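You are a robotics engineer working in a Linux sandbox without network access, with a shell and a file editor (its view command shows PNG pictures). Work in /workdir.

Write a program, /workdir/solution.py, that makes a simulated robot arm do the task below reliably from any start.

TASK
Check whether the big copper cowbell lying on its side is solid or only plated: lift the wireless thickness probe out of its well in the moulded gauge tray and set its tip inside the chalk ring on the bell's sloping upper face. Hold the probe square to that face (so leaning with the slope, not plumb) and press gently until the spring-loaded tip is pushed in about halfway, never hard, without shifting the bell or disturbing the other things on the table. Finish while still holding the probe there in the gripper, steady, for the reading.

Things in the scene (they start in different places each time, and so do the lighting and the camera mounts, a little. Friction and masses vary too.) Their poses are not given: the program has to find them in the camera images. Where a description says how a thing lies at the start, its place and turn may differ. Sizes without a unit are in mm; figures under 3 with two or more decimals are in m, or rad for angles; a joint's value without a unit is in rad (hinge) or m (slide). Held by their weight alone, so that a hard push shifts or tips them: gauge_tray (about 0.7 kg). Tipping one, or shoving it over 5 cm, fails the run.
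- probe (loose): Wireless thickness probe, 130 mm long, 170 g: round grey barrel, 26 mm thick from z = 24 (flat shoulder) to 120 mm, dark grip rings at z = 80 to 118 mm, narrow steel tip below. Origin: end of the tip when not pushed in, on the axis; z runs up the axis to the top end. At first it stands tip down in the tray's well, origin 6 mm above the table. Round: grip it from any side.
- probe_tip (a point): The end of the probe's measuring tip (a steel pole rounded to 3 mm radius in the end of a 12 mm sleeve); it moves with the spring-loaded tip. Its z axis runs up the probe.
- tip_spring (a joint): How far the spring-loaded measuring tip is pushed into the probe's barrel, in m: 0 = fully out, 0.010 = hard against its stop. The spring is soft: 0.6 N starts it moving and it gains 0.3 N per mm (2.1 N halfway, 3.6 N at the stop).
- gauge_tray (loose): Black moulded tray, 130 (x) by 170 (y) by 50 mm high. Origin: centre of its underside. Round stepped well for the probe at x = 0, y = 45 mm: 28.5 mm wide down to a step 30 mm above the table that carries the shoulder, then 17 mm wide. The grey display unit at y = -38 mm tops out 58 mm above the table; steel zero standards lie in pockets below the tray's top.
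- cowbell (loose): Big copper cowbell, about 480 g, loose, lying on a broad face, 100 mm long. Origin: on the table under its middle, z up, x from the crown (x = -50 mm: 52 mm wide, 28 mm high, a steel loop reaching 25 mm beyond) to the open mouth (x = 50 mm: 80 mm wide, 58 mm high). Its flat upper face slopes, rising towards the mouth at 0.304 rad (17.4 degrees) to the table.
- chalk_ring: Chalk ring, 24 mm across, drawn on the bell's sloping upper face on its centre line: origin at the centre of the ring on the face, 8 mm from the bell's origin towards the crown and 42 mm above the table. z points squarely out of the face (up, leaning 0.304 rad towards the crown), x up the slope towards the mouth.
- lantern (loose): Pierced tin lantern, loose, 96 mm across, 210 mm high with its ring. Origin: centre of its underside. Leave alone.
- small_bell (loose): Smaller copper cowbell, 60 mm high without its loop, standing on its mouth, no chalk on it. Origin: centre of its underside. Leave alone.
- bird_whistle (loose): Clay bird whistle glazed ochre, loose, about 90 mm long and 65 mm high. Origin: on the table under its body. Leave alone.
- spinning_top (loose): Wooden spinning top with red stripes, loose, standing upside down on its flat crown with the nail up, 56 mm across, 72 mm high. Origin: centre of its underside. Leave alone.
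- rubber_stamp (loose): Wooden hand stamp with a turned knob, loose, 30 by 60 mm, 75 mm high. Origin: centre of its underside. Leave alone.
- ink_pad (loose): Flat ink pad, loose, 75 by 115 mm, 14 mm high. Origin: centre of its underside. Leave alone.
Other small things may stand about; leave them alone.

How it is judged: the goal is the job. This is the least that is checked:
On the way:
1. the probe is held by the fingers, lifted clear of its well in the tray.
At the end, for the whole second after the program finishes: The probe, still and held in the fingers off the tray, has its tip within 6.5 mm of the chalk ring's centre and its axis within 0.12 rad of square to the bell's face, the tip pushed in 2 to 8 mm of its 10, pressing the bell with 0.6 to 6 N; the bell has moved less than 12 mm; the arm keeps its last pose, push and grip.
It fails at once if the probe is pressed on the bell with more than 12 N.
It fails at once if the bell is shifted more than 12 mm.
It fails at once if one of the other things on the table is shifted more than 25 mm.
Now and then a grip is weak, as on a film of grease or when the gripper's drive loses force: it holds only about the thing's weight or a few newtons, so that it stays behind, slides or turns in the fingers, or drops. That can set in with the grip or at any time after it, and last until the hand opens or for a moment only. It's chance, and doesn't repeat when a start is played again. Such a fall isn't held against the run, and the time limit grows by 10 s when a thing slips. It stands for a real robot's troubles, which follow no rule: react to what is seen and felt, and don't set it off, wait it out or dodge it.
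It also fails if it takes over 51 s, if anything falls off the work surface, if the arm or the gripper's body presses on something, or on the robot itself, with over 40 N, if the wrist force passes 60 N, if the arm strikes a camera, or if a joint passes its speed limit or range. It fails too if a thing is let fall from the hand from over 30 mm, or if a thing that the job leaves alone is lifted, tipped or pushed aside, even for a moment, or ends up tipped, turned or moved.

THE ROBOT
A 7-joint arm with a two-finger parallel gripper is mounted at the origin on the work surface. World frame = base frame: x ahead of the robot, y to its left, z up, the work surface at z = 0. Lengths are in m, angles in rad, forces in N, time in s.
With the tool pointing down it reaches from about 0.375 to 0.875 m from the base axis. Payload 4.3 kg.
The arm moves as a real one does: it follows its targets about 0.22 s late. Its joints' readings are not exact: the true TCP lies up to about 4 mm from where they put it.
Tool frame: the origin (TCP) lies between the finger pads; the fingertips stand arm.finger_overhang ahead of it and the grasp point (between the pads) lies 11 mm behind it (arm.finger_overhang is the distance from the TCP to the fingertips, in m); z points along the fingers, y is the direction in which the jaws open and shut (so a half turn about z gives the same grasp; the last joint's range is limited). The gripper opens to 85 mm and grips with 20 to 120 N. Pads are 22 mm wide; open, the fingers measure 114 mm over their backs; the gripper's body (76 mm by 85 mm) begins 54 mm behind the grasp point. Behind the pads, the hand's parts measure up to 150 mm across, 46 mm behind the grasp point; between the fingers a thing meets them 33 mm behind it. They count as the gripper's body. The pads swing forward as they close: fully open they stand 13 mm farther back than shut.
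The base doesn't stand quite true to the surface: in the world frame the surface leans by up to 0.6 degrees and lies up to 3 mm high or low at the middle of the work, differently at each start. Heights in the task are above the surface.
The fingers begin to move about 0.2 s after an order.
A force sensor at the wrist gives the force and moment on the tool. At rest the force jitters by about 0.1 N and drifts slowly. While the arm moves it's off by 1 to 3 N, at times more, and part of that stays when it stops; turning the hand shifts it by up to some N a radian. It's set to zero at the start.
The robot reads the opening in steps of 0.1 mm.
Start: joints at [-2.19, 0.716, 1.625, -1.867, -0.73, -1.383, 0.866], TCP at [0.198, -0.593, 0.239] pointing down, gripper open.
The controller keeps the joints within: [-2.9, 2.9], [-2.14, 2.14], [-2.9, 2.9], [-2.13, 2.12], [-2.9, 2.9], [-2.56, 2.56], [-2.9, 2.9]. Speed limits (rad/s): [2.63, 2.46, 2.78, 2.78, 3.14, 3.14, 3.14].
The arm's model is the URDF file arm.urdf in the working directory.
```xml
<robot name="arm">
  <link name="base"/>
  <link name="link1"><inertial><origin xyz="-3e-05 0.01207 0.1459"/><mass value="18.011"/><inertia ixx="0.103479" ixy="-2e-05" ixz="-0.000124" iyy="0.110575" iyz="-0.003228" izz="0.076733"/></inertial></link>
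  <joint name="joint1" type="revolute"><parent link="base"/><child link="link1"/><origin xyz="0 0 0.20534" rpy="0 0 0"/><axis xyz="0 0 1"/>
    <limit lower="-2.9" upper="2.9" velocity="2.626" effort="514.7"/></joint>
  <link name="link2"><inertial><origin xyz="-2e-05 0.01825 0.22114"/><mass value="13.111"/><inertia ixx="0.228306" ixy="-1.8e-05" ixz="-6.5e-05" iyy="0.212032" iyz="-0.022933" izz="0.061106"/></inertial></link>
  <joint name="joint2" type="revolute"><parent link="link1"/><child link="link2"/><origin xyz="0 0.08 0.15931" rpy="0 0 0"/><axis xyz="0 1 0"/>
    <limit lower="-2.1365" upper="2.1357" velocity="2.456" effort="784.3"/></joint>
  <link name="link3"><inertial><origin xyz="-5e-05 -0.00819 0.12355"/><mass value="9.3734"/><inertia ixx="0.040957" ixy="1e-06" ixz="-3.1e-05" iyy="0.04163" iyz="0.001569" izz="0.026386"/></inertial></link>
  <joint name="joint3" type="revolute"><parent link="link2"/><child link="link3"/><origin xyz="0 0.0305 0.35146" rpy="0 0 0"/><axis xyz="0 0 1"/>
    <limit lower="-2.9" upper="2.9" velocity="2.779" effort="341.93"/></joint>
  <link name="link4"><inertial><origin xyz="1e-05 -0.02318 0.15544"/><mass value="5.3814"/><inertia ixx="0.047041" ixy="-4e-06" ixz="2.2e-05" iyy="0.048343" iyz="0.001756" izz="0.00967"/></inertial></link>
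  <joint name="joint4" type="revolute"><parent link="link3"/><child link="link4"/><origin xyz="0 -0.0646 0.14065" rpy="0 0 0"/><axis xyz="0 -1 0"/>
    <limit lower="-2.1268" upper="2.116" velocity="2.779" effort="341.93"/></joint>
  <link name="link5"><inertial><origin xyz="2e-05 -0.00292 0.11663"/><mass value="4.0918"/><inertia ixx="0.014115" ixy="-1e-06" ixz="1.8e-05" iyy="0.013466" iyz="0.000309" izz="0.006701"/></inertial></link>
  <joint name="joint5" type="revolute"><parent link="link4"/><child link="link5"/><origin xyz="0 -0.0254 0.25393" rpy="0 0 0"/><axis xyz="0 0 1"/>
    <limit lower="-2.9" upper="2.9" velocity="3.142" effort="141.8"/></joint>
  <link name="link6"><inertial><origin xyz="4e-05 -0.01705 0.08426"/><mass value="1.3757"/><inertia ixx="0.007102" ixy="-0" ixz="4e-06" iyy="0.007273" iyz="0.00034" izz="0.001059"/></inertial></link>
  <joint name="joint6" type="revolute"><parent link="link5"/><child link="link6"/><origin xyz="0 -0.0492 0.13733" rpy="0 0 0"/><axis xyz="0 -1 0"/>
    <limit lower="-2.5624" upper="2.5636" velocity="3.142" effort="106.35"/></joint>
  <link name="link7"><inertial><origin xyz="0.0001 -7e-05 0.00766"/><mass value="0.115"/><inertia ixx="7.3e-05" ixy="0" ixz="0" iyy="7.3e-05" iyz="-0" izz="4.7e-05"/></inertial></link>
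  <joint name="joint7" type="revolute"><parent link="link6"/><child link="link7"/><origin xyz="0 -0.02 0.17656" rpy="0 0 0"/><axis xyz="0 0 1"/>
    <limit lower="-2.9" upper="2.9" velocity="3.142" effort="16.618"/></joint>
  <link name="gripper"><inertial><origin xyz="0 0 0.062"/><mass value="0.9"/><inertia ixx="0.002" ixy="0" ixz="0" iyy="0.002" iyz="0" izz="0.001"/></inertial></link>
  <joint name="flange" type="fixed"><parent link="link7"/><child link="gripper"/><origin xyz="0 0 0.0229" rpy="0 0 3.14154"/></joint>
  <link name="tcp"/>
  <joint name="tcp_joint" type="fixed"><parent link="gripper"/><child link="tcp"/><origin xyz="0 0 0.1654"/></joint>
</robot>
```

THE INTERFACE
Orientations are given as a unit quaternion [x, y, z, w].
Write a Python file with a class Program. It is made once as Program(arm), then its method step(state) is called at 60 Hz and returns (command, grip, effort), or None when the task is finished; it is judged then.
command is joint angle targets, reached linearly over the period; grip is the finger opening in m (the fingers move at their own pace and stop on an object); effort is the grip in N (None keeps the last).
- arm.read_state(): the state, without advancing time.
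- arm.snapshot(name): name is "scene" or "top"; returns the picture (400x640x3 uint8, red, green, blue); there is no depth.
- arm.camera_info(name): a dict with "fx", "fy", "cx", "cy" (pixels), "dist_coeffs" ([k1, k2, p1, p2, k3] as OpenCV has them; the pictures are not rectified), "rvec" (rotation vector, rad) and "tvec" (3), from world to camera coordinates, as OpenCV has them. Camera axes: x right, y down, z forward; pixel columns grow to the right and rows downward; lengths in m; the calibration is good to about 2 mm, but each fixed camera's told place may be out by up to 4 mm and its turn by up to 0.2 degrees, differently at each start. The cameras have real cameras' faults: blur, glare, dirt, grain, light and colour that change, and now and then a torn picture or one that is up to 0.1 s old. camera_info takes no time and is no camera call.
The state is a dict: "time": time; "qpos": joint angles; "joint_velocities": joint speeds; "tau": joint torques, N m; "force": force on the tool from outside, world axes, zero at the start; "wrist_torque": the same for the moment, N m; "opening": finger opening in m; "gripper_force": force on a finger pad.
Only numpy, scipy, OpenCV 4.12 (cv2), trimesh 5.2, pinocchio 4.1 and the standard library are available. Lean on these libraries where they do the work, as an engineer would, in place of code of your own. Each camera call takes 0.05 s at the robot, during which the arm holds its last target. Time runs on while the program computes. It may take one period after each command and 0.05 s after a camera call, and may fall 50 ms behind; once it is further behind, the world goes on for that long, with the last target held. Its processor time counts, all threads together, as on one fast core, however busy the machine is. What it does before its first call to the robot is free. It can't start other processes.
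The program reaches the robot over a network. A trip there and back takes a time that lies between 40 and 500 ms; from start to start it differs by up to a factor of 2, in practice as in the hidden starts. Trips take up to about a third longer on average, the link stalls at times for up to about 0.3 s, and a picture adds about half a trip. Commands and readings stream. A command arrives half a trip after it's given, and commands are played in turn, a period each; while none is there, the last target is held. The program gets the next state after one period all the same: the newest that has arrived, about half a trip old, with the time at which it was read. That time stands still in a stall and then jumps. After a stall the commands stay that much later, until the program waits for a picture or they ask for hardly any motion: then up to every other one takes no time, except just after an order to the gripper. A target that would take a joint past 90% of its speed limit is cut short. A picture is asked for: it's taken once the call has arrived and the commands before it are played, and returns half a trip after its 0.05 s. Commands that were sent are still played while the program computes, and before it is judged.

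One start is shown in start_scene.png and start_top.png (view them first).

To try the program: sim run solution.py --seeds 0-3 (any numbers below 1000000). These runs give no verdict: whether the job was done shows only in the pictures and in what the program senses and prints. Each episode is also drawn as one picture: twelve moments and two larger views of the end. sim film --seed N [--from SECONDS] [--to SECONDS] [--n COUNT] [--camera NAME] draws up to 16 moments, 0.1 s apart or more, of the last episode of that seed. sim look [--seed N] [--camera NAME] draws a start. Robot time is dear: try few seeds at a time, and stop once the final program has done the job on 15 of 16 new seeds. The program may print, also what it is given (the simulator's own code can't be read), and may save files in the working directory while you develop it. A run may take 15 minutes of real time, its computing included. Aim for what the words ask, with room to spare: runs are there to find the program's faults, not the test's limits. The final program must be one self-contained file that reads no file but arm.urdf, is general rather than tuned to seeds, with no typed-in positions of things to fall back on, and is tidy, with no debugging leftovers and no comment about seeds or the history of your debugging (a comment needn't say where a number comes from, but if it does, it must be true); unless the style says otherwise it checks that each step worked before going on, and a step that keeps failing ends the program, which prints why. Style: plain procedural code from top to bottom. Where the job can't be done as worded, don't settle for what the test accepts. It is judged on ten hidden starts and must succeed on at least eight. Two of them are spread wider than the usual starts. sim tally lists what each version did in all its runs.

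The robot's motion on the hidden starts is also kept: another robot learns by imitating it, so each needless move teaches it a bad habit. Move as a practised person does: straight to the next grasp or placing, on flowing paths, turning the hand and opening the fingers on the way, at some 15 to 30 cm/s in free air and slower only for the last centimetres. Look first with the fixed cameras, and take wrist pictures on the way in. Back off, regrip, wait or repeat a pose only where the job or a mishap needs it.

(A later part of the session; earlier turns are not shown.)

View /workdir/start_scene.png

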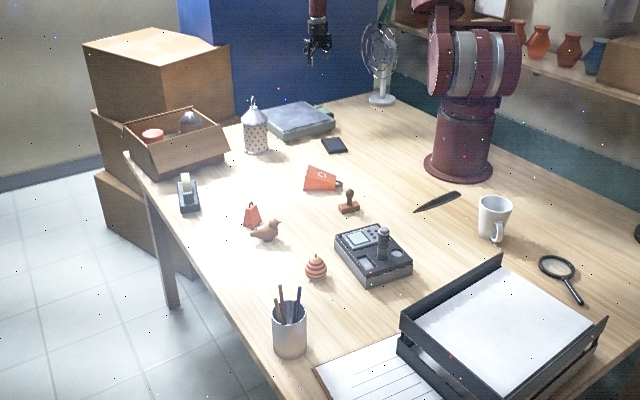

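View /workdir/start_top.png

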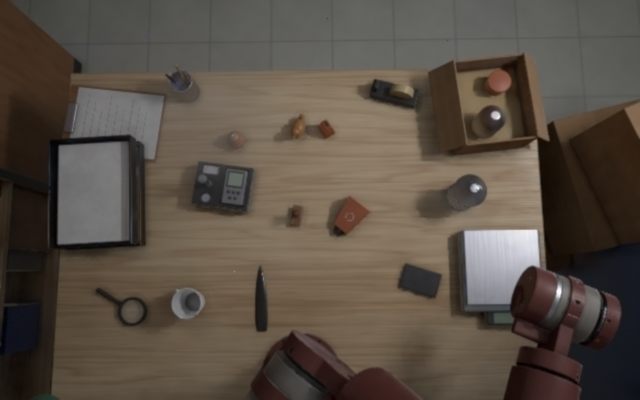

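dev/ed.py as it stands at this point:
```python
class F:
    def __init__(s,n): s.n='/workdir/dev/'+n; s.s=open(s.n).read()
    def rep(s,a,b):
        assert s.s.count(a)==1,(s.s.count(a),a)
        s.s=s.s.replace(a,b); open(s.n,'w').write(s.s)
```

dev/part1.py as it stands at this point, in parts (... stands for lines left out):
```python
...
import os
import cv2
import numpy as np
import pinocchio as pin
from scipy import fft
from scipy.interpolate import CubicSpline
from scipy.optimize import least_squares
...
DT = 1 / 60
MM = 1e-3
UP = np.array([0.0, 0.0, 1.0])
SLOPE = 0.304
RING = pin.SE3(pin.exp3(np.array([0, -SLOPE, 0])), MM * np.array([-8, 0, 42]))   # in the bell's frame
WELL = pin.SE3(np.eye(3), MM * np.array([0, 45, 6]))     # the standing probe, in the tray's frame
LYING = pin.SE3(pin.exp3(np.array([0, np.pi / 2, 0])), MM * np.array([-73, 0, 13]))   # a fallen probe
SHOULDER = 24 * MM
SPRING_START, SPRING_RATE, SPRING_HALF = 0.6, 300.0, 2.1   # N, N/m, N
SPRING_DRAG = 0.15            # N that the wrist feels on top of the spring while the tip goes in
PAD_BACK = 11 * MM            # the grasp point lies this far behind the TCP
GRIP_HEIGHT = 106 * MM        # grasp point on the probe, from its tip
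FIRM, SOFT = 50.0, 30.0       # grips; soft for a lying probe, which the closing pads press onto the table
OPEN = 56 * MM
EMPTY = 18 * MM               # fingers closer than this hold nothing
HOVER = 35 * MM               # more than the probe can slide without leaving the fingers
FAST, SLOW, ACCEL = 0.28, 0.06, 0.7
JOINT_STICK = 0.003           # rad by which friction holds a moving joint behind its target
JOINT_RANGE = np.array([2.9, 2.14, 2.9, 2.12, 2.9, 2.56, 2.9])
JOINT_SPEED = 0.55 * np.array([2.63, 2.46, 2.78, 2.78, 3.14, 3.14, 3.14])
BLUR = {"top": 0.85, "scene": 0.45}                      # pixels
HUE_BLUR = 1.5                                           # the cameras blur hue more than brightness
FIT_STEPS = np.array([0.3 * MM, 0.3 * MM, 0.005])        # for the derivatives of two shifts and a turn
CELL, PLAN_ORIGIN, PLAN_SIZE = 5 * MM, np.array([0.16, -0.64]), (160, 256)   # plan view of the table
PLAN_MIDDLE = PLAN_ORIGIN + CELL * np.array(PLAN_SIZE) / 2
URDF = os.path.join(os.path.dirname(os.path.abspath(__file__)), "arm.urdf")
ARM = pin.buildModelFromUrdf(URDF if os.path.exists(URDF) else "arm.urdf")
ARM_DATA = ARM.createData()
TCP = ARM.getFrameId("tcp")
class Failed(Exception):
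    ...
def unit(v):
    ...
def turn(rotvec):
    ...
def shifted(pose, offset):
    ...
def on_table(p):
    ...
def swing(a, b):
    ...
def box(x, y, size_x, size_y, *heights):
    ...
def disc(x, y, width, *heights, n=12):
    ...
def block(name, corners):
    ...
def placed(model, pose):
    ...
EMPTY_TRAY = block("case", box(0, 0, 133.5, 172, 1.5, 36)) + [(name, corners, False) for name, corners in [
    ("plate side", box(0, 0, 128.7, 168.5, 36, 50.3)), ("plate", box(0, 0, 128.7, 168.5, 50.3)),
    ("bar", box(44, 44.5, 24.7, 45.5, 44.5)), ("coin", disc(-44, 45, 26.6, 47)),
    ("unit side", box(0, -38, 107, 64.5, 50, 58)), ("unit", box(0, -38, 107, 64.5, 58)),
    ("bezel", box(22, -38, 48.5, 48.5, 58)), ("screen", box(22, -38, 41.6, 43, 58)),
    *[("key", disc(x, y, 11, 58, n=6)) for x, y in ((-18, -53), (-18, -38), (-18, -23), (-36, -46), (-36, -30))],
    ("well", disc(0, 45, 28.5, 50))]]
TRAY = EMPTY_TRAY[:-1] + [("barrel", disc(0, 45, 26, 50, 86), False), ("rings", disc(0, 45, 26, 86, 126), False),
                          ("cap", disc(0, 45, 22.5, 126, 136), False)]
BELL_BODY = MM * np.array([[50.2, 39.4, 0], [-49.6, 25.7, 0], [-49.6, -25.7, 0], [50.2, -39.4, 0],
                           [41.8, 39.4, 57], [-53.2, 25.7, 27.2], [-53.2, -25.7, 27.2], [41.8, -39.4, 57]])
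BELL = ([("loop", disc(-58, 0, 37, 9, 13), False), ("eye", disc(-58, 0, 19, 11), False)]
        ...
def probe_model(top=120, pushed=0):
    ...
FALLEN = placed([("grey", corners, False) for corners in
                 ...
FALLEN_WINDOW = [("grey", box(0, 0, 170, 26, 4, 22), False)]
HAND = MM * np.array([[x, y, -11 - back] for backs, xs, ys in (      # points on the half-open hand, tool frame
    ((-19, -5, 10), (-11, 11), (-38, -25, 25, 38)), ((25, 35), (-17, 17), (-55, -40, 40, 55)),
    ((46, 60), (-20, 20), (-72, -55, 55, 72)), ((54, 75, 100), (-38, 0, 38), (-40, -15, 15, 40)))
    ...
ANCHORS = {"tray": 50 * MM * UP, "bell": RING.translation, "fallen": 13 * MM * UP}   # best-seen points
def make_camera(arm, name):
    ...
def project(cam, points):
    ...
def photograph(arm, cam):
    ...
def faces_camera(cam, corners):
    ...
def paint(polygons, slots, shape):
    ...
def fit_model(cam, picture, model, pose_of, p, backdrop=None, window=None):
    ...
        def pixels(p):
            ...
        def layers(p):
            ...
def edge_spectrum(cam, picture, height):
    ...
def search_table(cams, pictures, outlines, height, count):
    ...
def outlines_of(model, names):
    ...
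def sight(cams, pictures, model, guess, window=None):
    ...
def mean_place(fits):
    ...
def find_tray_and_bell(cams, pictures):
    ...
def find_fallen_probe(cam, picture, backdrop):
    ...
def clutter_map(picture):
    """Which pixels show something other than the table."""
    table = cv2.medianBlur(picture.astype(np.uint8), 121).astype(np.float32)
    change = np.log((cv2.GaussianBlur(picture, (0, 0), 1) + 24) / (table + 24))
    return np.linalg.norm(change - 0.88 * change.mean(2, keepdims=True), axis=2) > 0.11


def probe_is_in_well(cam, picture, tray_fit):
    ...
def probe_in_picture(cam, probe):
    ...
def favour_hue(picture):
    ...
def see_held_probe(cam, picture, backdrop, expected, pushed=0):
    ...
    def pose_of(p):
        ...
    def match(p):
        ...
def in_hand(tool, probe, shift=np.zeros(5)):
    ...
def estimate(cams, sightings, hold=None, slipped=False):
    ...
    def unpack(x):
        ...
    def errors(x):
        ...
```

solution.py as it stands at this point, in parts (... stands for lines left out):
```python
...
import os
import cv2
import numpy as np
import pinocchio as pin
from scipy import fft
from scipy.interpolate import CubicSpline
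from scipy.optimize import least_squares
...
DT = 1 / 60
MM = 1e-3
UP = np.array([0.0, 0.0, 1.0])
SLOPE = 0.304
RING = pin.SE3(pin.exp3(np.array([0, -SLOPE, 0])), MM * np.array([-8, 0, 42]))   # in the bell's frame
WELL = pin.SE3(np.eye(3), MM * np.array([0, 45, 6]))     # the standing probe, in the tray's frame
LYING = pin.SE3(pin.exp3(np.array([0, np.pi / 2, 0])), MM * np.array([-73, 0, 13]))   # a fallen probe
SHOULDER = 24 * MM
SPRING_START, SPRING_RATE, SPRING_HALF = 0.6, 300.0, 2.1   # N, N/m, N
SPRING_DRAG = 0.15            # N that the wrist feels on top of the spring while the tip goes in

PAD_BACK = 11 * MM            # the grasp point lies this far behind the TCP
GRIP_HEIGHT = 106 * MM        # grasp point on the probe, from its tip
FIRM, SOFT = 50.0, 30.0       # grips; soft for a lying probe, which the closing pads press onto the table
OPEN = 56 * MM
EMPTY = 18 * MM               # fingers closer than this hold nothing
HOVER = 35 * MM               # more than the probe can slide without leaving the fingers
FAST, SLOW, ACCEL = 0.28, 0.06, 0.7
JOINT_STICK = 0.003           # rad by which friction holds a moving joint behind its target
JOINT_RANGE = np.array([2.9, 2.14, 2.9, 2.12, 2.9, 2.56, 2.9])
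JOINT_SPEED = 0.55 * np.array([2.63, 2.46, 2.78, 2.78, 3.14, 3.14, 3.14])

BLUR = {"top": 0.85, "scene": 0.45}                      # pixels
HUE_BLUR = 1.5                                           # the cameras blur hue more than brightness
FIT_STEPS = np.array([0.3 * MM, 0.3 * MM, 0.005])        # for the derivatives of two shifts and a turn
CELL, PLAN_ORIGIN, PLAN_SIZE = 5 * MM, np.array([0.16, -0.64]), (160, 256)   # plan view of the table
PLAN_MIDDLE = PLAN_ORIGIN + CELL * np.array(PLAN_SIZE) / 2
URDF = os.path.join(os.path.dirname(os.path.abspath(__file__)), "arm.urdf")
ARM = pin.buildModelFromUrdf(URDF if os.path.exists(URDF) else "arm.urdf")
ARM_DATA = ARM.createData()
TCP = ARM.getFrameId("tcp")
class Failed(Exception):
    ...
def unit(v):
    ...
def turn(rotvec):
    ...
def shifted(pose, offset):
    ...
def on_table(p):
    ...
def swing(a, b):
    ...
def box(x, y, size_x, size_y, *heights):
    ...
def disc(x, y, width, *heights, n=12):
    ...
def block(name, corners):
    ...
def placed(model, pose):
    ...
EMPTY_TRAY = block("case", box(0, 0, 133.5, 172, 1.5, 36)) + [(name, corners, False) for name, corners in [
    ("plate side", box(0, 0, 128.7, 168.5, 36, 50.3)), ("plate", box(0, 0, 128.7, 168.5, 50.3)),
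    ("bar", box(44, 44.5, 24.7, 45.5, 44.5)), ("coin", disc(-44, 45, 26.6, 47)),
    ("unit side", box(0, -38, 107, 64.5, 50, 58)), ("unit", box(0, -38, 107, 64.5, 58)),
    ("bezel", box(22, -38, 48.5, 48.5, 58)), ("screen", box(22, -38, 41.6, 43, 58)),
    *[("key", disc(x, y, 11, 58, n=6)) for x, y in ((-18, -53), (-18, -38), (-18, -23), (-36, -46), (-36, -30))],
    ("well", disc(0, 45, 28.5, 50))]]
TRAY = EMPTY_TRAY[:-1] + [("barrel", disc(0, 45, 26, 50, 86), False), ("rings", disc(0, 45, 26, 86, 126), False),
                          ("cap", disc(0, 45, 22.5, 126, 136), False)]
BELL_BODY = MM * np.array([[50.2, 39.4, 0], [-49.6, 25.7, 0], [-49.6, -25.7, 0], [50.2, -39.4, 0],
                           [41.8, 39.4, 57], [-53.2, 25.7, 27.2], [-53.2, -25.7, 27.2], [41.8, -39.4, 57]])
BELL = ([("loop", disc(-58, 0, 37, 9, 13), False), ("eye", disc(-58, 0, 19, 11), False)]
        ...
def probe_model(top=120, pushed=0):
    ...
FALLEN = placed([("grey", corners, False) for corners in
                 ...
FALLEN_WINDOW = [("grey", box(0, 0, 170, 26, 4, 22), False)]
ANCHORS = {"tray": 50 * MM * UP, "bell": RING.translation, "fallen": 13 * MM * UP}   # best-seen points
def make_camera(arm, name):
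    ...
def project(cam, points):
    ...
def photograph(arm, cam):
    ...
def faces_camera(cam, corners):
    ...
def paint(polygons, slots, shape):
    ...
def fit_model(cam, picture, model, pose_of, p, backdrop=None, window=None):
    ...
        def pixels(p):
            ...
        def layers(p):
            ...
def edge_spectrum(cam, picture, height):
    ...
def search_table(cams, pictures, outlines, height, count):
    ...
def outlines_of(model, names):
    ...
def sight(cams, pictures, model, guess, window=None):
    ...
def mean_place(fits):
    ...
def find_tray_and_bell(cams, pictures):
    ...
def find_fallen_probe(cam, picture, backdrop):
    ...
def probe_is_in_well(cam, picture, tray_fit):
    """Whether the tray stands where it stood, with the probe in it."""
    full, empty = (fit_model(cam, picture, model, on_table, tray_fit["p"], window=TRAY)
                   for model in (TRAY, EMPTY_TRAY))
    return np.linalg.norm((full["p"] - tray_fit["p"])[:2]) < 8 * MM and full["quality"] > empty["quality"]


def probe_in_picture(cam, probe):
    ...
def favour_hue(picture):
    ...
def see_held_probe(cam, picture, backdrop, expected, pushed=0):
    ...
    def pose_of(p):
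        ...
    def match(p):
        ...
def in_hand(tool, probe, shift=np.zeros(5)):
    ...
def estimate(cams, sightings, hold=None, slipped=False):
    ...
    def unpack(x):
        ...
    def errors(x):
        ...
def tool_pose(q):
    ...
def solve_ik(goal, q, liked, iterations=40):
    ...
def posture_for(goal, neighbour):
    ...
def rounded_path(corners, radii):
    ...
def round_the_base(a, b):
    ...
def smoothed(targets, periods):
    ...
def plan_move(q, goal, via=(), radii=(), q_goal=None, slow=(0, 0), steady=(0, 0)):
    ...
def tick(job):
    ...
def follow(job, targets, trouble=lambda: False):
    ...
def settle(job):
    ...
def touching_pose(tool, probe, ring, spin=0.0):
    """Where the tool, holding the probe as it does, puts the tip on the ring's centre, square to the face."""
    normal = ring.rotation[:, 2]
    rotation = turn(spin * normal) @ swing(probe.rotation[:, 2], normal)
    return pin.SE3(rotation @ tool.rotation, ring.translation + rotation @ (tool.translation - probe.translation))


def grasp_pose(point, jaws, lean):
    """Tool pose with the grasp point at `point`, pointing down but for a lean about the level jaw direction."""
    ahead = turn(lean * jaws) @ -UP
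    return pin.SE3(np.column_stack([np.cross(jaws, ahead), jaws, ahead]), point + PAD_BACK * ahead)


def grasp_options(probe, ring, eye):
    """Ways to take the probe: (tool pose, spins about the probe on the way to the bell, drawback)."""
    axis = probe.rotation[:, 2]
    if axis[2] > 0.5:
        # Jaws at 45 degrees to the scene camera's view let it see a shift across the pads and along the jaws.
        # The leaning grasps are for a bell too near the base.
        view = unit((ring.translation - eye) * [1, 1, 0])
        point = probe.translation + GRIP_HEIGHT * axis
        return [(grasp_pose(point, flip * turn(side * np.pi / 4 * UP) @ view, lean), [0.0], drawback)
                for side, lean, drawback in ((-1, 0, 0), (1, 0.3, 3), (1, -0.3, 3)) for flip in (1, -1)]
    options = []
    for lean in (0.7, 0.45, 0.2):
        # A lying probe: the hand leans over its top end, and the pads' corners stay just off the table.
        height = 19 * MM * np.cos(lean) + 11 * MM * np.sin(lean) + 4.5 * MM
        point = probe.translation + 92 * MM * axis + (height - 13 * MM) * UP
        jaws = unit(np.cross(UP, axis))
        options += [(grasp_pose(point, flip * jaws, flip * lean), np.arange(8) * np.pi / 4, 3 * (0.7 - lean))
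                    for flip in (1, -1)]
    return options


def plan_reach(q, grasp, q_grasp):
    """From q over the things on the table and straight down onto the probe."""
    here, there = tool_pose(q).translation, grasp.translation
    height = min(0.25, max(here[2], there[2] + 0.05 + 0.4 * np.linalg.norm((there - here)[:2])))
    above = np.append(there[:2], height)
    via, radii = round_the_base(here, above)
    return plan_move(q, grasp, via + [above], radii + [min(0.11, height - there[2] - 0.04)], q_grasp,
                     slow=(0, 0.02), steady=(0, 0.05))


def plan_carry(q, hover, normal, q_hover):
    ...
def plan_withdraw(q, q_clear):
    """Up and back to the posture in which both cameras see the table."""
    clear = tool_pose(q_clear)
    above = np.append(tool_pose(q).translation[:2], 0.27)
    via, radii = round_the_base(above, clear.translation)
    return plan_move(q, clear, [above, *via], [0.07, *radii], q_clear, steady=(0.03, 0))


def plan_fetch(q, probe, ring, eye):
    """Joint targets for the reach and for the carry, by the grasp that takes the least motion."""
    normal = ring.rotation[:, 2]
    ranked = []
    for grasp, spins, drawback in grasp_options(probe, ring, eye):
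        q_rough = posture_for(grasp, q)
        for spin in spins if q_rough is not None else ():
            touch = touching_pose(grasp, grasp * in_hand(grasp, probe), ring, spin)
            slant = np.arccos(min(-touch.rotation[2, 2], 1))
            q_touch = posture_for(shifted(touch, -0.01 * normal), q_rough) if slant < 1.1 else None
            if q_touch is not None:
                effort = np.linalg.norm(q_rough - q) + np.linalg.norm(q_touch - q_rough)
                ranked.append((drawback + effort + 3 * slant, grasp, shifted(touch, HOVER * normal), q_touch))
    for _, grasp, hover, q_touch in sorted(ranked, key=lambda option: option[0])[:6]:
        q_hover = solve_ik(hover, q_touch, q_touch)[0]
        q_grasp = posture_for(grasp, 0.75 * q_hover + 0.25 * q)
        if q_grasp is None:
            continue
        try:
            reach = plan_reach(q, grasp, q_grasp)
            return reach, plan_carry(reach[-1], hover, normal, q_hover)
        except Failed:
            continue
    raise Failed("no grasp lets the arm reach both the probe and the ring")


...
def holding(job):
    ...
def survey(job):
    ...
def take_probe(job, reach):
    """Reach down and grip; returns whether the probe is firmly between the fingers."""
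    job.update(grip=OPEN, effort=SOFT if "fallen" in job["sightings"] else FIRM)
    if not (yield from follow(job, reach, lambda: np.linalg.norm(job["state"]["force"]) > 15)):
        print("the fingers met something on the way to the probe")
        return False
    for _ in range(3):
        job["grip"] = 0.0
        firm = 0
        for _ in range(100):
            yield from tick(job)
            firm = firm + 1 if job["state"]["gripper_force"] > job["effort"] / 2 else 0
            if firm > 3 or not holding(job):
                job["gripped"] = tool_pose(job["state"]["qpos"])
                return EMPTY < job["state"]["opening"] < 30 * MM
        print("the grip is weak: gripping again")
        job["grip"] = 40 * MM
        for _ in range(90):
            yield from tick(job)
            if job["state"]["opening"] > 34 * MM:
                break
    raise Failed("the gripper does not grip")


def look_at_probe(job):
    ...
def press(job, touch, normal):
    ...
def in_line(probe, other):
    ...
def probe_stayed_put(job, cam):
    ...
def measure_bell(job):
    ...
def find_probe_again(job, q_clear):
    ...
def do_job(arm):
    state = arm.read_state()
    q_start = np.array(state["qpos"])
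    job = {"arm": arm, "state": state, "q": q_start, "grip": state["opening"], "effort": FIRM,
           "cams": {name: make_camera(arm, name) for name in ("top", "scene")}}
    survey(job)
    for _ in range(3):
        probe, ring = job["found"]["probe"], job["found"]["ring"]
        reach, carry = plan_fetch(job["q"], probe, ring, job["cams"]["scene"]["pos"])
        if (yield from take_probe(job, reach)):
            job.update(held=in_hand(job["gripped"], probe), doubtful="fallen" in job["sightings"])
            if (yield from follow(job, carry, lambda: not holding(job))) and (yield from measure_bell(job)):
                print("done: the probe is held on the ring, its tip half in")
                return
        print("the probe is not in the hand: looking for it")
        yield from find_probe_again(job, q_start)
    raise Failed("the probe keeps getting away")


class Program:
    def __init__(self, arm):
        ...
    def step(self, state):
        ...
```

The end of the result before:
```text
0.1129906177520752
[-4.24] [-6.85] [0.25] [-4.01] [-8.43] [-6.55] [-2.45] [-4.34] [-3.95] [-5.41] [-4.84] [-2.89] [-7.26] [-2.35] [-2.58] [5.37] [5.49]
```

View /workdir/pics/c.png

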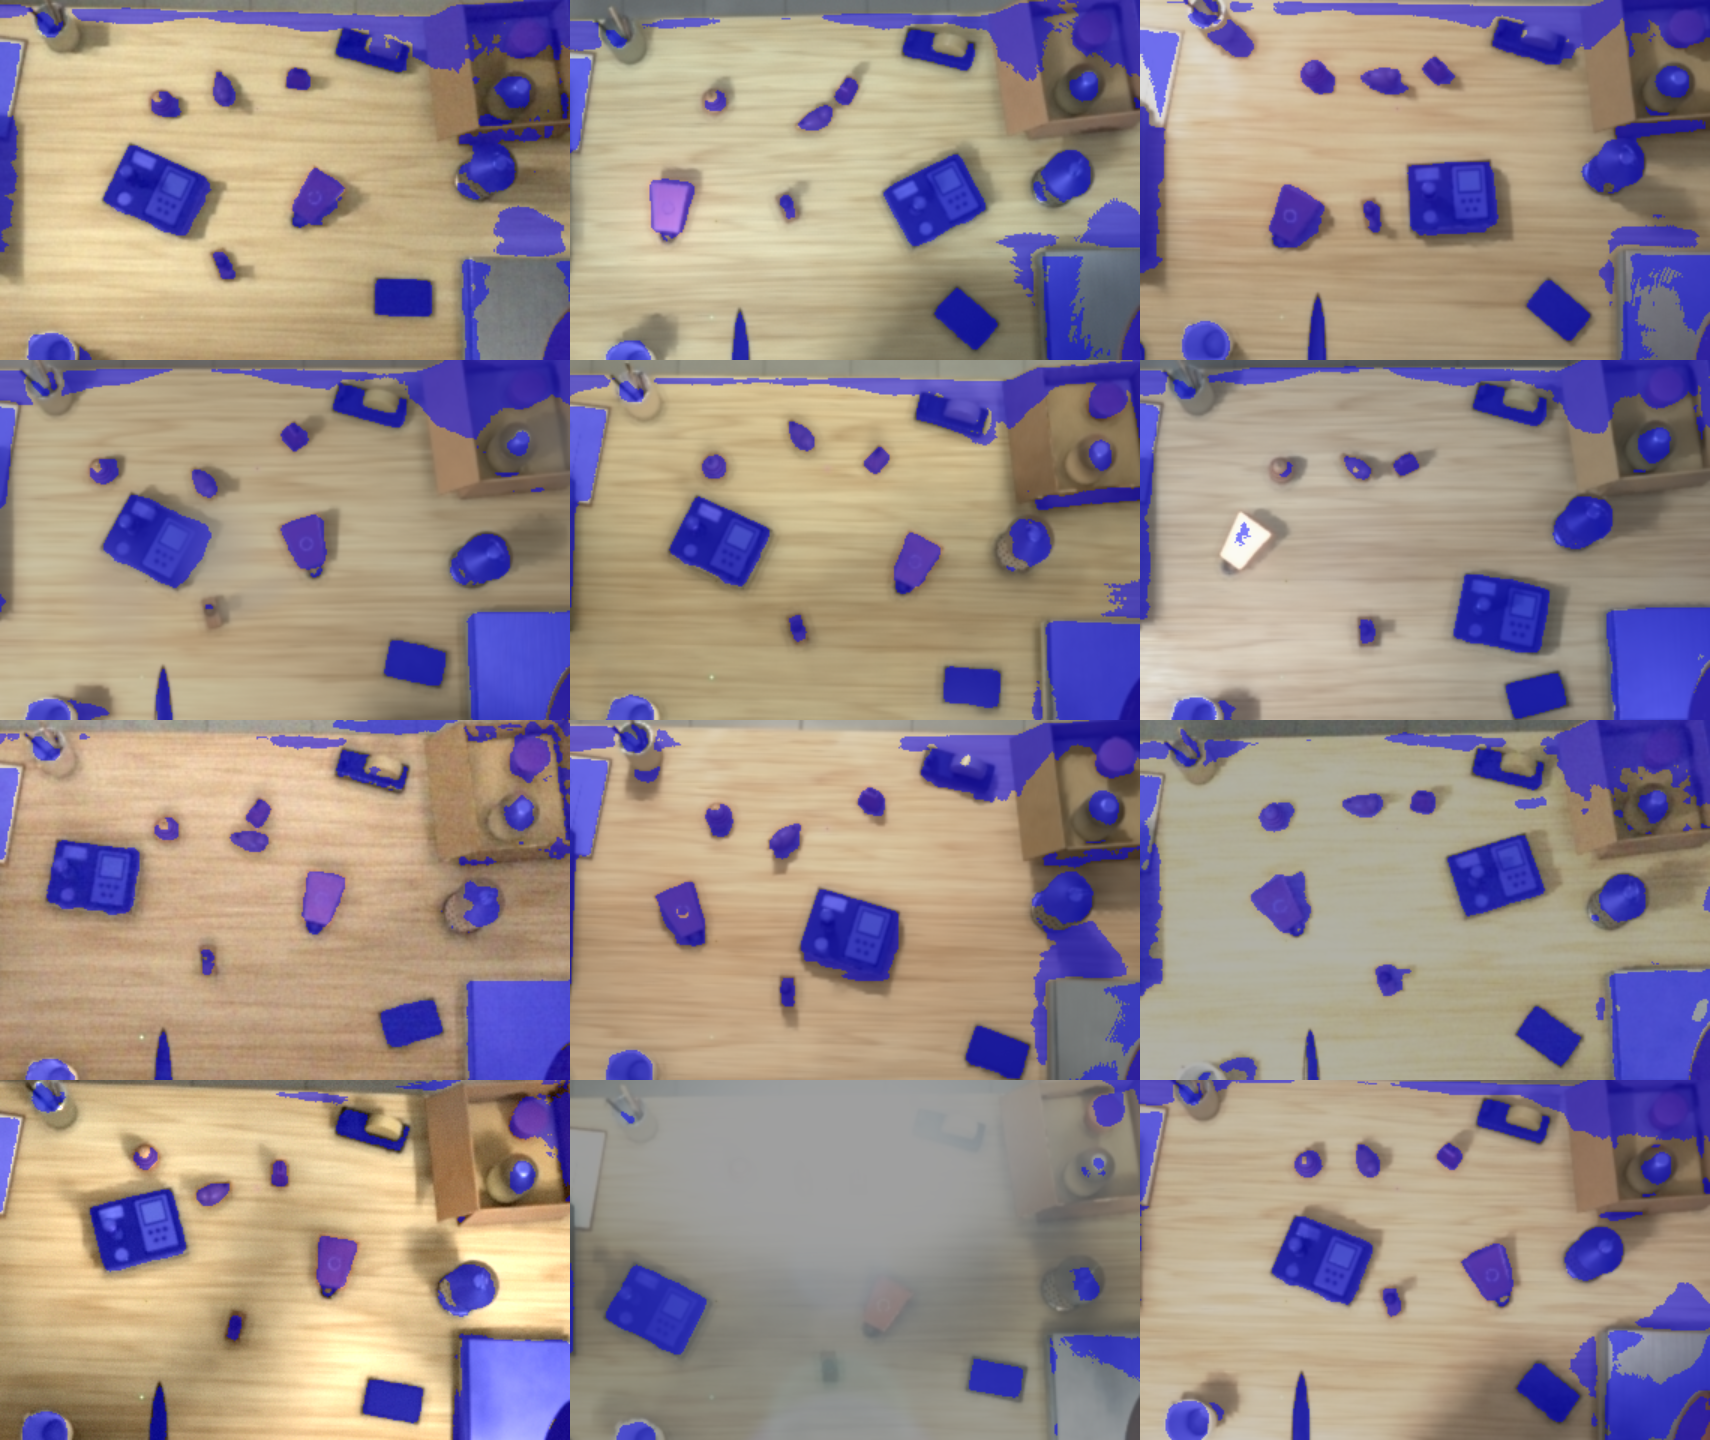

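```bash
cd /workdir/dev; python - <<'E'
from ed import F
a=F('part1.py');b=F('part2.py');c=F('part3.py')
a.rep('''    return np.linalg.norm(change - 0.88 * change.mean(2, keepdims=True), axis=2) > 0.11
''','''    other = np.linalg.norm(change - 0.88 * change.mean(2, keepdims=True), axis=2) > 0.11
    return cv2.dilate(other.astype(np.uint8), np.ones((5, 5)))


def crowding(cam, clutter, tool):
    """How many low points of the hand, at this pose, are over something."""
    points = HAND @ tool.rotation.T + tool.translation
    pixels = project(cam, points[points[:, 2] < 85 * MM] * [1, 1, 0] + 40 * MM * UP)
    cols, rows = np.clip(np.round(pixels).astype(int), 0, np.array(clutter.shape[::-1]) - 1).T
    return int(clutter[rows, cols].sum())
''')
a.rep('''    return np.linalg.norm((full["p"] - tray_fit["p"])[:2]) < 8 * MM and full["quality"] > empty["quality"]
''','''    return np.linalg.norm((full["p"] - tray_fit["p"])[:2]) < 8 * MM and full["quality"] > empty["quality"] + 0.005
''')
a.rep('OPEN = 56 * MM\n','OPEN, HALF_OPEN = 56 * MM, 46 * MM      # for a standing probe and for a lying one\n')
s=b.s;i=s.index('def grasp_options');j=s.index('def plan_reach')
b.rep(s[i:j],'''def grasp_options(job):
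    """Ways to take the probe: (tool pose, spins about the probe on the way to the bell, drawback)."""
    probe, cams = job["found"]["probe"], job["cams"]
    axis = probe.rotation[:, 2]
    if "fallen" not in job["sightings"]:
        # Jaws at 45 degrees to the scene camera's view let it see a shift across the pads and along the jaws.
        # The leaning grasps are for a bell too near the base.
        view = unit((job["found"]["ring"].translation - cams["scene"]["pos"]) * [1, 1, 0])
        point = probe.translation + GRIP_HEIGHT * axis
        return [(grasp_pose(point, flip * turn(side * np.pi / 4 * UP) @ view, lean), [0.0], drawback)
                for side, lean, drawback in ((-1, 0, 0), (1, 0.3, 3), (1, -0.3, 3)) for flip in (1, -1)]
    # A lying probe: the hand leans over its top end, clear of its neighbours, the pads just off the table.
    clutter, jaws, options = clutter_map(job["backdrops"]["top"]), unit(np.cross(UP, axis)), []
    for lean in (0.7, 0.45, 0.2):
        rise = MM * (19 * np.cos(lean) + 11 * np.sin(lean) + 4.5 - 13)
        points = [probe.translation + along * MM * axis + rise * UP for along in (92, 104, 80)]
        crowds = [crowding(cams["top"], clutter, grasp_pose(point, jaws, lean)) for point in points]
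        if min(crowds) <= 4:
            options += [(grasp_pose(points[np.argmin(crowds)], flip * jaws, flip * lean), np.arange(8) * np.pi / 4,
                         3 * (0.7 - lean) + min(crowds)) for flip in (1, -1)]
    if not options:
        raise Failed("the fallen probe lies too close to other things to be picked up")
    return options


''')
b.rep('def plan_fetch(q, probe, ring, eye):','def plan_fetch(job):')
b.rep('''    normal = ring.rotation[:, 2]
    ranked = []
    for grasp, spins, drawback in grasp_options(probe, ring, eye):''','''    q, probe, ring = job["q"], job["found"]["probe"], job["found"]["ring"]
    normal = ring.rotation[:, 2]
    ranked = []
    for grasp, spins, drawback in grasp_options(job):''')
c.rep('''        probe, ring = job["found"]["probe"], job["found"]["ring"]
        reach, carry = plan_fetch(job["q"], probe, ring, job["cams"]["scene"]["pos"])
''','''        reach, carry = plan_fetch(job)
''')
c.rep('in_hand(job["gripped"], probe)','in_hand(job["gripped"], job["found"]["probe"])')
c.rep('''    job.update(grip=OPEN, effort=SOFT if "fallen" in job["sightings"] else FIRM)
''','''    job["grip"], job["effort"] = (HALF_OPEN, SOFT) if "fallen" in job["sightings"] else (OPEN, FIRM)
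''')
E
cat part1.py part2.py part3.py > ../solution.py; sed -n '1,125p' ../solution.py; echo ...; cat part3.py; awk 'length>120' ../solution.py; wc ../solution.py
```

```text
"""Lift the thickness probe out of its tray and press it, square, into the chalk ring on the cowbell.

Outline: fit drawn models of the tray and the bell to both fixed cameras; grip the probe from above;
carry it to just over the ring; look at the probe in the hand and correct the aim; feel the face and
push the tip halfway in.  The job is the generator do_job() near the end of the file.
"""
import os

import cv2
import numpy as np
import pinocchio as pin
from scipy import fft
from scipy.interpolate import CubicSpline
from scipy.optimize import least_squares

cv2.setNumThreads(1)

# ---------------------------------------------------------------- constants
DT = 1 / 60
MM = 1e-3
UP = np.array([0.0, 0.0, 1.0])

SLOPE = 0.304
RING = pin.SE3(pin.exp3(np.array([0, -SLOPE, 0])), MM * np.array([-8, 0, 42]))   # in the bell's frame
WELL = pin.SE3(np.eye(3), MM * np.array([0, 45, 6]))     # the standing probe, in the tray's frame
LYING = pin.SE3(pin.exp3(np.array([0, np.pi / 2, 0])), MM * np.array([-73, 0, 13]))   # a fallen probe
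SHOULDER = 24 * MM
SPRING_START, SPRING_RATE, SPRING_HALF = 0.6, 300.0, 2.1   # N, N/m, N
SPRING_DRAG = 0.15            # N that the wrist feels on top of the spring while the tip goes in

PAD_BACK = 11 * MM            # the grasp point lies this far behind the TCP
GRIP_HEIGHT = 106 * MM        # grasp point on the probe, from its tip
FIRM, SOFT = 50.0, 30.0       # grips; soft for a lying probe, which the closing pads press onto the table
OPEN, HALF_OPEN = 56 * MM, 46 * MM      # for a standing probe and for a lying one
EMPTY = 18 * MM               # fingers closer than this hold nothing
HOVER = 35 * MM               # more than the probe can slide without leaving the fingers
FAST, SLOW, ACCEL = 0.28, 0.06, 0.7
JOINT_STICK = 0.003           # rad by which friction holds a moving joint behind its target
JOINT_RANGE = np.array([2.9, 2.14, 2.9, 2.12, 2.9, 2.56, 2.9])
JOINT_SPEED = 0.55 * np.array([2.63, 2.46, 2.78, 2.78, 3.14, 3.14, 3.14])

BLUR = {"top": 0.85, "scene": 0.45}                      # pixels
HUE_BLUR = 1.5                                           # the cameras blur hue more than brightness
FIT_STEPS = np.array([0.3 * MM, 0.3 * MM, 0.005])        # for the derivatives of two shifts and a turn
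CELL, PLAN_ORIGIN, PLAN_SIZE = 5 * MM, np.array([0.16, -0.64]), (160, 256)   # plan view of the table
PLAN_MIDDLE = PLAN_ORIGIN + CELL * np.array(PLAN_SIZE) / 2

URDF = os.path.join(os.path.dirname(os.path.abspath(__file__)), "arm.urdf")
ARM = pin.buildModelFromUrdf(URDF if os.path.exists(URDF) else "arm.urdf")
ARM_DATA = ARM.createData()
TCP = ARM.getFrameId("tcp")


class Failed(Exception):
    """A step that cannot be made to work; it ends the program."""


# ---------------------------------------------------------------- geometry
def unit(v):
    return v / np.linalg.norm(v)


def turn(rotvec):
    return pin.exp3(np.asarray(rotvec, float))


def shifted(pose, offset):
    return pin.SE3(pose.rotation, pose.translation + offset)


def on_table(p):
    """Pose of a thing standing at p = (x, y, yaw)."""
    return pin.SE3(turn([0, 0, p[2]]), np.array([p[0], p[1], 0.0]))


def swing(a, b):
    """The least rotation that takes direction a to direction b."""
    return pin.Quaternion.FromTwoVectors(a, b).matrix()


# ---------------------------------------------------------------- models of the things
# A model is a list of convex patches (colour name, corners, one-sided), painted in that order.
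# Sizes that the task does not give were measured from camera pictures.
def box(x, y, size_x, size_y, *heights):
    return MM * np.array([[x + a * size_x / 2, y + b * size_y / 2, z]
                          for z in heights for a, b in ((1, 1), (-1, 1), (-1, -1), (1, -1))])


def disc(x, y, width, *heights, n=12):
    angles = np.arange(n) * 2 * np.pi / n
    return MM * np.array([[x + width / 2 * np.cos(a), y + width / 2 * np.sin(a), z]
                          for z in heights for a in angles])


def block(name, corners):
    """The outline and the four sides of a solid given by four lower and four upper corners."""
    sides = [(f"{name} {i}", corners[[i, (i + 1) % 4, (i + 1) % 4 + 4, i + 4]], True) for i in range(4)]
    return [(name, corners, False)] + sides


def placed(model, pose):
    return [(name, corners @ pose.rotation.T + pose.translation, sided) for name, corners, sided in model]


EMPTY_TRAY = block("case", box(0, 0, 133.5, 172, 1.5, 36)) + [(name, corners, False) for name, corners in [
    ("plate side", box(0, 0, 128.7, 168.5, 36, 50.3)), ("plate", box(0, 0, 128.7, 168.5, 50.3)),
    ("bar", box(44, 44.5, 24.7, 45.5, 44.5)), ("coin", disc(-44, 45, 26.6, 47)),
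    ("unit side", box(0, -38, 107, 64.5, 50, 58)), ("unit", box(0, -38, 107, 64.5, 58)),
    ("bezel", box(22, -38, 48.5, 48.5, 58)), ("screen", box(22, -38, 41.6, 43, 58)),
    *[("key", disc(x, y, 11, 58, n=6)) for x, y in ((-18, -53), (-18, -38), (-18, -23), (-36, -46), (-36, -30))],
    ("well", disc(0, 45, 28.5, 50))]]
TRAY = EMPTY_TRAY[:-1] + [("barrel", disc(0, 45, 26, 50, 86), False), ("rings", disc(0, 45, 26, 86, 126), False),
                          ("cap", disc(0, 45, 22.5, 126, 136), False)]

BELL_BODY = MM * np.array([[50.2, 39.4, 0], [-49.6, 25.7, 0], [-49.6, -25.7, 0], [50.2, -39.4, 0],
                           [41.8, 39.4, 57], [-53.2, 25.7, 27.2], [-53.2, -25.7, 27.2], [41.8, -39.4, 57]])
BELL = ([("loop", disc(-58, 0, 37, 9, 13), False), ("eye", disc(-58, 0, 19, 11), False)]
        + block("body", BELL_BODY) + [("face", BELL_BODY[4:], False)]
        + placed([("chalk", disc(0, 0, 26.5, 0), False), ("face", disc(0, 0, 21.5, 0), False)], RING))


def probe_model(top=120, pushed=0):
    """The probe from its tip up to `top` mm, with the tip pushed in by `pushed` mm."""
    return [("sleeve", disc(0, 0, 12, 2.5 + pushed, 24), False), ("collar", disc(0, 0, 26, 24, 32), False),
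            ("barrel", disc(0, 0, 26, 32, top), False)]
...


# ---------------------------------------------------------------- the steps of the job
def holding(job):
    return job["state"]["opening"] > EMPTY


def survey(job):
    """Find the tray and the bell; the pictures are kept as backdrops."""
    for _ in range(4):
        pictures = {name: photograph(job["arm"], cam) for name, cam in job["cams"].items()}
        sightings = find_tray_and_bell(job["cams"], pictures)
        if sightings:
            found = estimate(job["cams"], sightings)
            if found["misfit"] < 35:
                job.update(backdrops=pictures, sightings=sightings, found=found)
                return
    raise Failed("the cameras do not agree on a tray and a bell")


def take_probe(job, reach):
    """Reach down and grip; returns whether the probe is firmly between the fingers."""
    job["grip"], job["effort"] = (HALF_OPEN, SOFT) if "fallen" in job["sightings"] else (OPEN, FIRM)
    if not (yield from follow(job, reach, lambda: np.linalg.norm(job["state"]["force"]) > 15)):
        print("the fingers met something on the way to the probe")
        return False
    for _ in range(3):
        job["grip"] = 0.0
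        firm = 0
        for _ in range(100):
            yield from tick(job)
            firm = firm + 1 if job["state"]["gripper_force"] > job["effort"] / 2 else 0
            if firm > 3 or not holding(job):
                job["gripped"] = tool_pose(job["state"]["qpos"])
                return EMPTY < job["state"]["opening"] < 30 * MM
        print("the grip is weak: gripping again")
        job["grip"] = 40 * MM
        for _ in range(90):
            yield from tick(job)
            if job["state"]["opening"] > 34 * MM:
                break
    raise Failed("the gripper does not grip")


def look_at_probe(job):
    """Estimate the held probe's pose and the ring's from a scene picture; None if the probe is gone."""
    cam = job["cams"]["scene"]
    yield from settle(job)
    for _ in range(2):
        picture = photograph(job["arm"], cam)
        job["state"] = job["arm"].read_state()
        if not holding(job):
            return None
        hold = {"gripped": job["gripped"], "tool": tool_pose(job["state"]["qpos"]), "seen": None}
        seen = see_held_probe(job["found"]["scene"], picture, job["backdrops"]["scene"], hold["tool"] * job["held"])
        if seen is not None:
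            hold["seen"] = probe_in_picture(job["found"]["scene"], seen)
            break
    if hold["seen"] is None:
        if job["state"]["gripper_force"] < job["effort"] / 2:
            return None
        print("the held probe does not show in the picture: going by the grasp and by feel")
        job["doubtful"] = True
    found = estimate(job["cams"], job["sightings"], hold)
    if found["misfit"] > job["found"]["misfit"] + 9:
        slid = estimate(job["cams"], job["sightings"], hold, slipped=True)
        if slid["misfit"] < found["misfit"] - 7:
            print("the probe has moved in the fingers")
            found, job["doubtful"] = slid, True
    job["held"] = hold["tool"].actInv(found["probe"])
    return found


def press(job, touch, normal):
    """Come down along the normal, onto the pose `touch`, until the spring is half in; returns success.

    Each reading of place and force tells where the spring would be half in.  The target closes in on that
    place, so the delay of the link cannot cause an overshoot.
    """
    start = tool_pose(job["q"])
    height = top = (start.translation - touch.translation) @ normal
    aside = start.translation - touch.translation - top * normal
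    twist = pin.log3(start.rotation @ touch.rotation.T)
    creep_from = 13 * MM if job["doubtful"] else 2 * MM
    posture, readings, free, rate, left, steady = job["q"], [], [], 0.0, 1.0, 0
    for _ in range(9 * 60):
        state = job["state"]
        if not readings or state["time"] > readings[-1][0]:
            gap = (tool_pose(state["qpos"]).translation - touch.translation) @ normal
            readings.append((state["time"], gap, state["force"] @ normal))
            times, gaps, forces = np.array(readings[-8:]).T
            speed = abs(gaps[-1] - gaps[0]) / max(times[-1] - times[0], DT)
            push = forces.mean() - np.median(free or forces) - SPRING_DRAG
            felt = push - 25 * max(speed - 6 * MM, 0)      # the sensor errs more the faster the arm moves
            if felt < SPRING_START - 0.1 and speed < 12 * MM:
                free.append(forces[0])
            goal = gaps.mean() + (max(felt, SPRING_START) - SPRING_HALF) / SPRING_RATE
            if felt < SPRING_START + 0.3:
                goal = min(goal, creep_from)
            steady = steady + 1 if abs(push - SPRING_HALF) < 0.3 and speed < 1.5 * MM and abs(rate) < MM else 0
        if steady >= 8:
            return True
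        if gap < -15 * MM or not holding(job):
            return False
        wanted = np.sign(goal - height) * min(4 * max(abs(goal - height) - 0.3 * MM, 0), 0.045)
        rate += 0.2 * (wanted - rate)
        height += rate * DT
        left = min(left, np.clip((height - 10 * MM) / max(top - 10 * MM, MM), 0, 1))
        blend = left * left * (3 - 2 * left)
        pose = pin.SE3(turn(blend * twist) @ touch.rotation, touch.translation + height * normal + blend * aside)
        job["q"] = solve_ik(pose, job["q"], posture, 3)[0]
        yield from tick(job)
    return False


def in_line(probe, other):
    """Whether two poses of the probe have nearly the same axis."""
    relative = other.actInv(probe)
    return np.linalg.norm((relative * (SHOULDER * UP))[:2]) < 3 * MM and relative.rotation[2, 2] > np.cos(0.09)


def probe_stayed_put(job, cam):
    """Whether the pressed probe shows where the hand should be holding it."""
    for _ in range(2):
        picture = photograph(job["arm"], cam)
        job["state"] = job["arm"].read_state()
        expected = tool_pose(job["state"]["qpos"]) * job["held"]
        seen = see_held_probe(cam, picture, job["backdrops"]["scene"], expected, pushed=5)
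        if seen is None or in_line(seen, expected):
            return holding(job)
    return False


def measure_bell(job):
    """From the hover pose, aim and press.  Returns True when done, False if the probe has been lost."""
    questioned = None       # the grip that a picture of the pressed probe has called into question
    for _ in range(5):
        found = yield from look_at_probe(job)
        if found is None:
            return False
        normal, tool = found["ring"].rotation[:, 2], tool_pose(job["q"])
        touch = touching_pose(tool, tool * job["held"], found["ring"])
        hover = shifted(touch, HOVER * normal)
        if np.linalg.norm(hover.translation - tool.translation) < 12 * MM:
            if (yield from press(job, touch, normal)):
                confirmed = questioned is not None and in_line(job["held"], questioned)
                if confirmed or probe_stayed_put(job, found["scene"]):
                    return True
                questioned = job["held"]
            if not holding(job):
                return False
            print("the probe is not seated as it should be: backing off to aim again")
        yield from follow(job, plan_move(job["q"], hover))
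    raise Failed("the probe does not stay put in the fingers")


def find_probe_again(job, q_clear):
    """After a loss: is the probe still in its well?  If not, clear the cameras' view and look for it."""
    cams, sightings = job["cams"], job["sightings"]
    job["grip"] = OPEN
    yield from settle(job)
    if "fallen" not in sightings and "scene" in sightings["tray"] and tool_pose(job["q"]).translation[2] > 0.14 \
            and probe_is_in_well(cams["scene"], photograph(job["arm"], cams["scene"]), sightings["tray"]["scene"]):
        return
    yield from follow(job, plan_withdraw(job["q"], q_clear))
    yield from settle(job)
    pictures = {name: photograph(job["arm"], cam) for name, cam in cams.items()}
    for thing, model in (("tray", EMPTY_TRAY), ("bell", BELL)):
        sightings[thing] = sight(cams, pictures, model, mean_place(sightings[thing])) or sightings[thing]
    sightings.pop("fallen", None)
    if all(probe_is_in_well(cams[name], pictures[name], fit) for name, fit in sightings["tray"].items()):
        job["found"] = estimate(cams, sightings)
        return
    fit = find_fallen_probe(cams["top"], pictures["top"], job["backdrops"]["top"])
    for _ in range(8):          # it may still be rolling
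        last, fit = fit, find_fallen_probe(cams["top"], photograph(job["arm"], cams["top"]), job["backdrops"]["top"])
        if fit and last and np.linalg.norm((fit["p"] - last["p"])[:2]) < 1.5 * MM:
            sightings["fallen"] = {"top": fit}
            job["found"] = estimate(cams, sightings)
            return
    raise Failed("the probe is neither in its well nor lying still on the table")


def do_job(arm):
    state = arm.read_state()
    q_start = np.array(state["qpos"])
    job = {"arm": arm, "state": state, "q": q_start, "grip": state["opening"], "effort": FIRM,
           "cams": {name: make_camera(arm, name) for name in ("top", "scene")}}
    survey(job)
    for _ in range(3):
        reach, carry = plan_fetch(job)
        if (yield from take_probe(job, reach)):
            job.update(held=in_hand(job["gripped"], job["found"]["probe"]), doubtful="fallen" in job["sightings"])
            if (yield from follow(job, carry, lambda: not holding(job))) and (yield from measure_bell(job)):
                print("done: the probe is held on the ring, its tip half in")
                return
        print("the probe is not in the hand: looking for it")
        yield from find_probe_again(job, q_start)
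    raise Failed("the probe keeps getting away")


class Program:
    def __init__(self, arm):
        self.job = do_job(arm)
        self.started = False

    def step(self, state):
        try:
            command = self.job.send(state if self.started else None)
        except StopIteration:
            return None
        except Failed as reason:
            print("stopped:", reason)
            return None
        self.started = True
        return command
  922  6143 47554 ../solution.py
```

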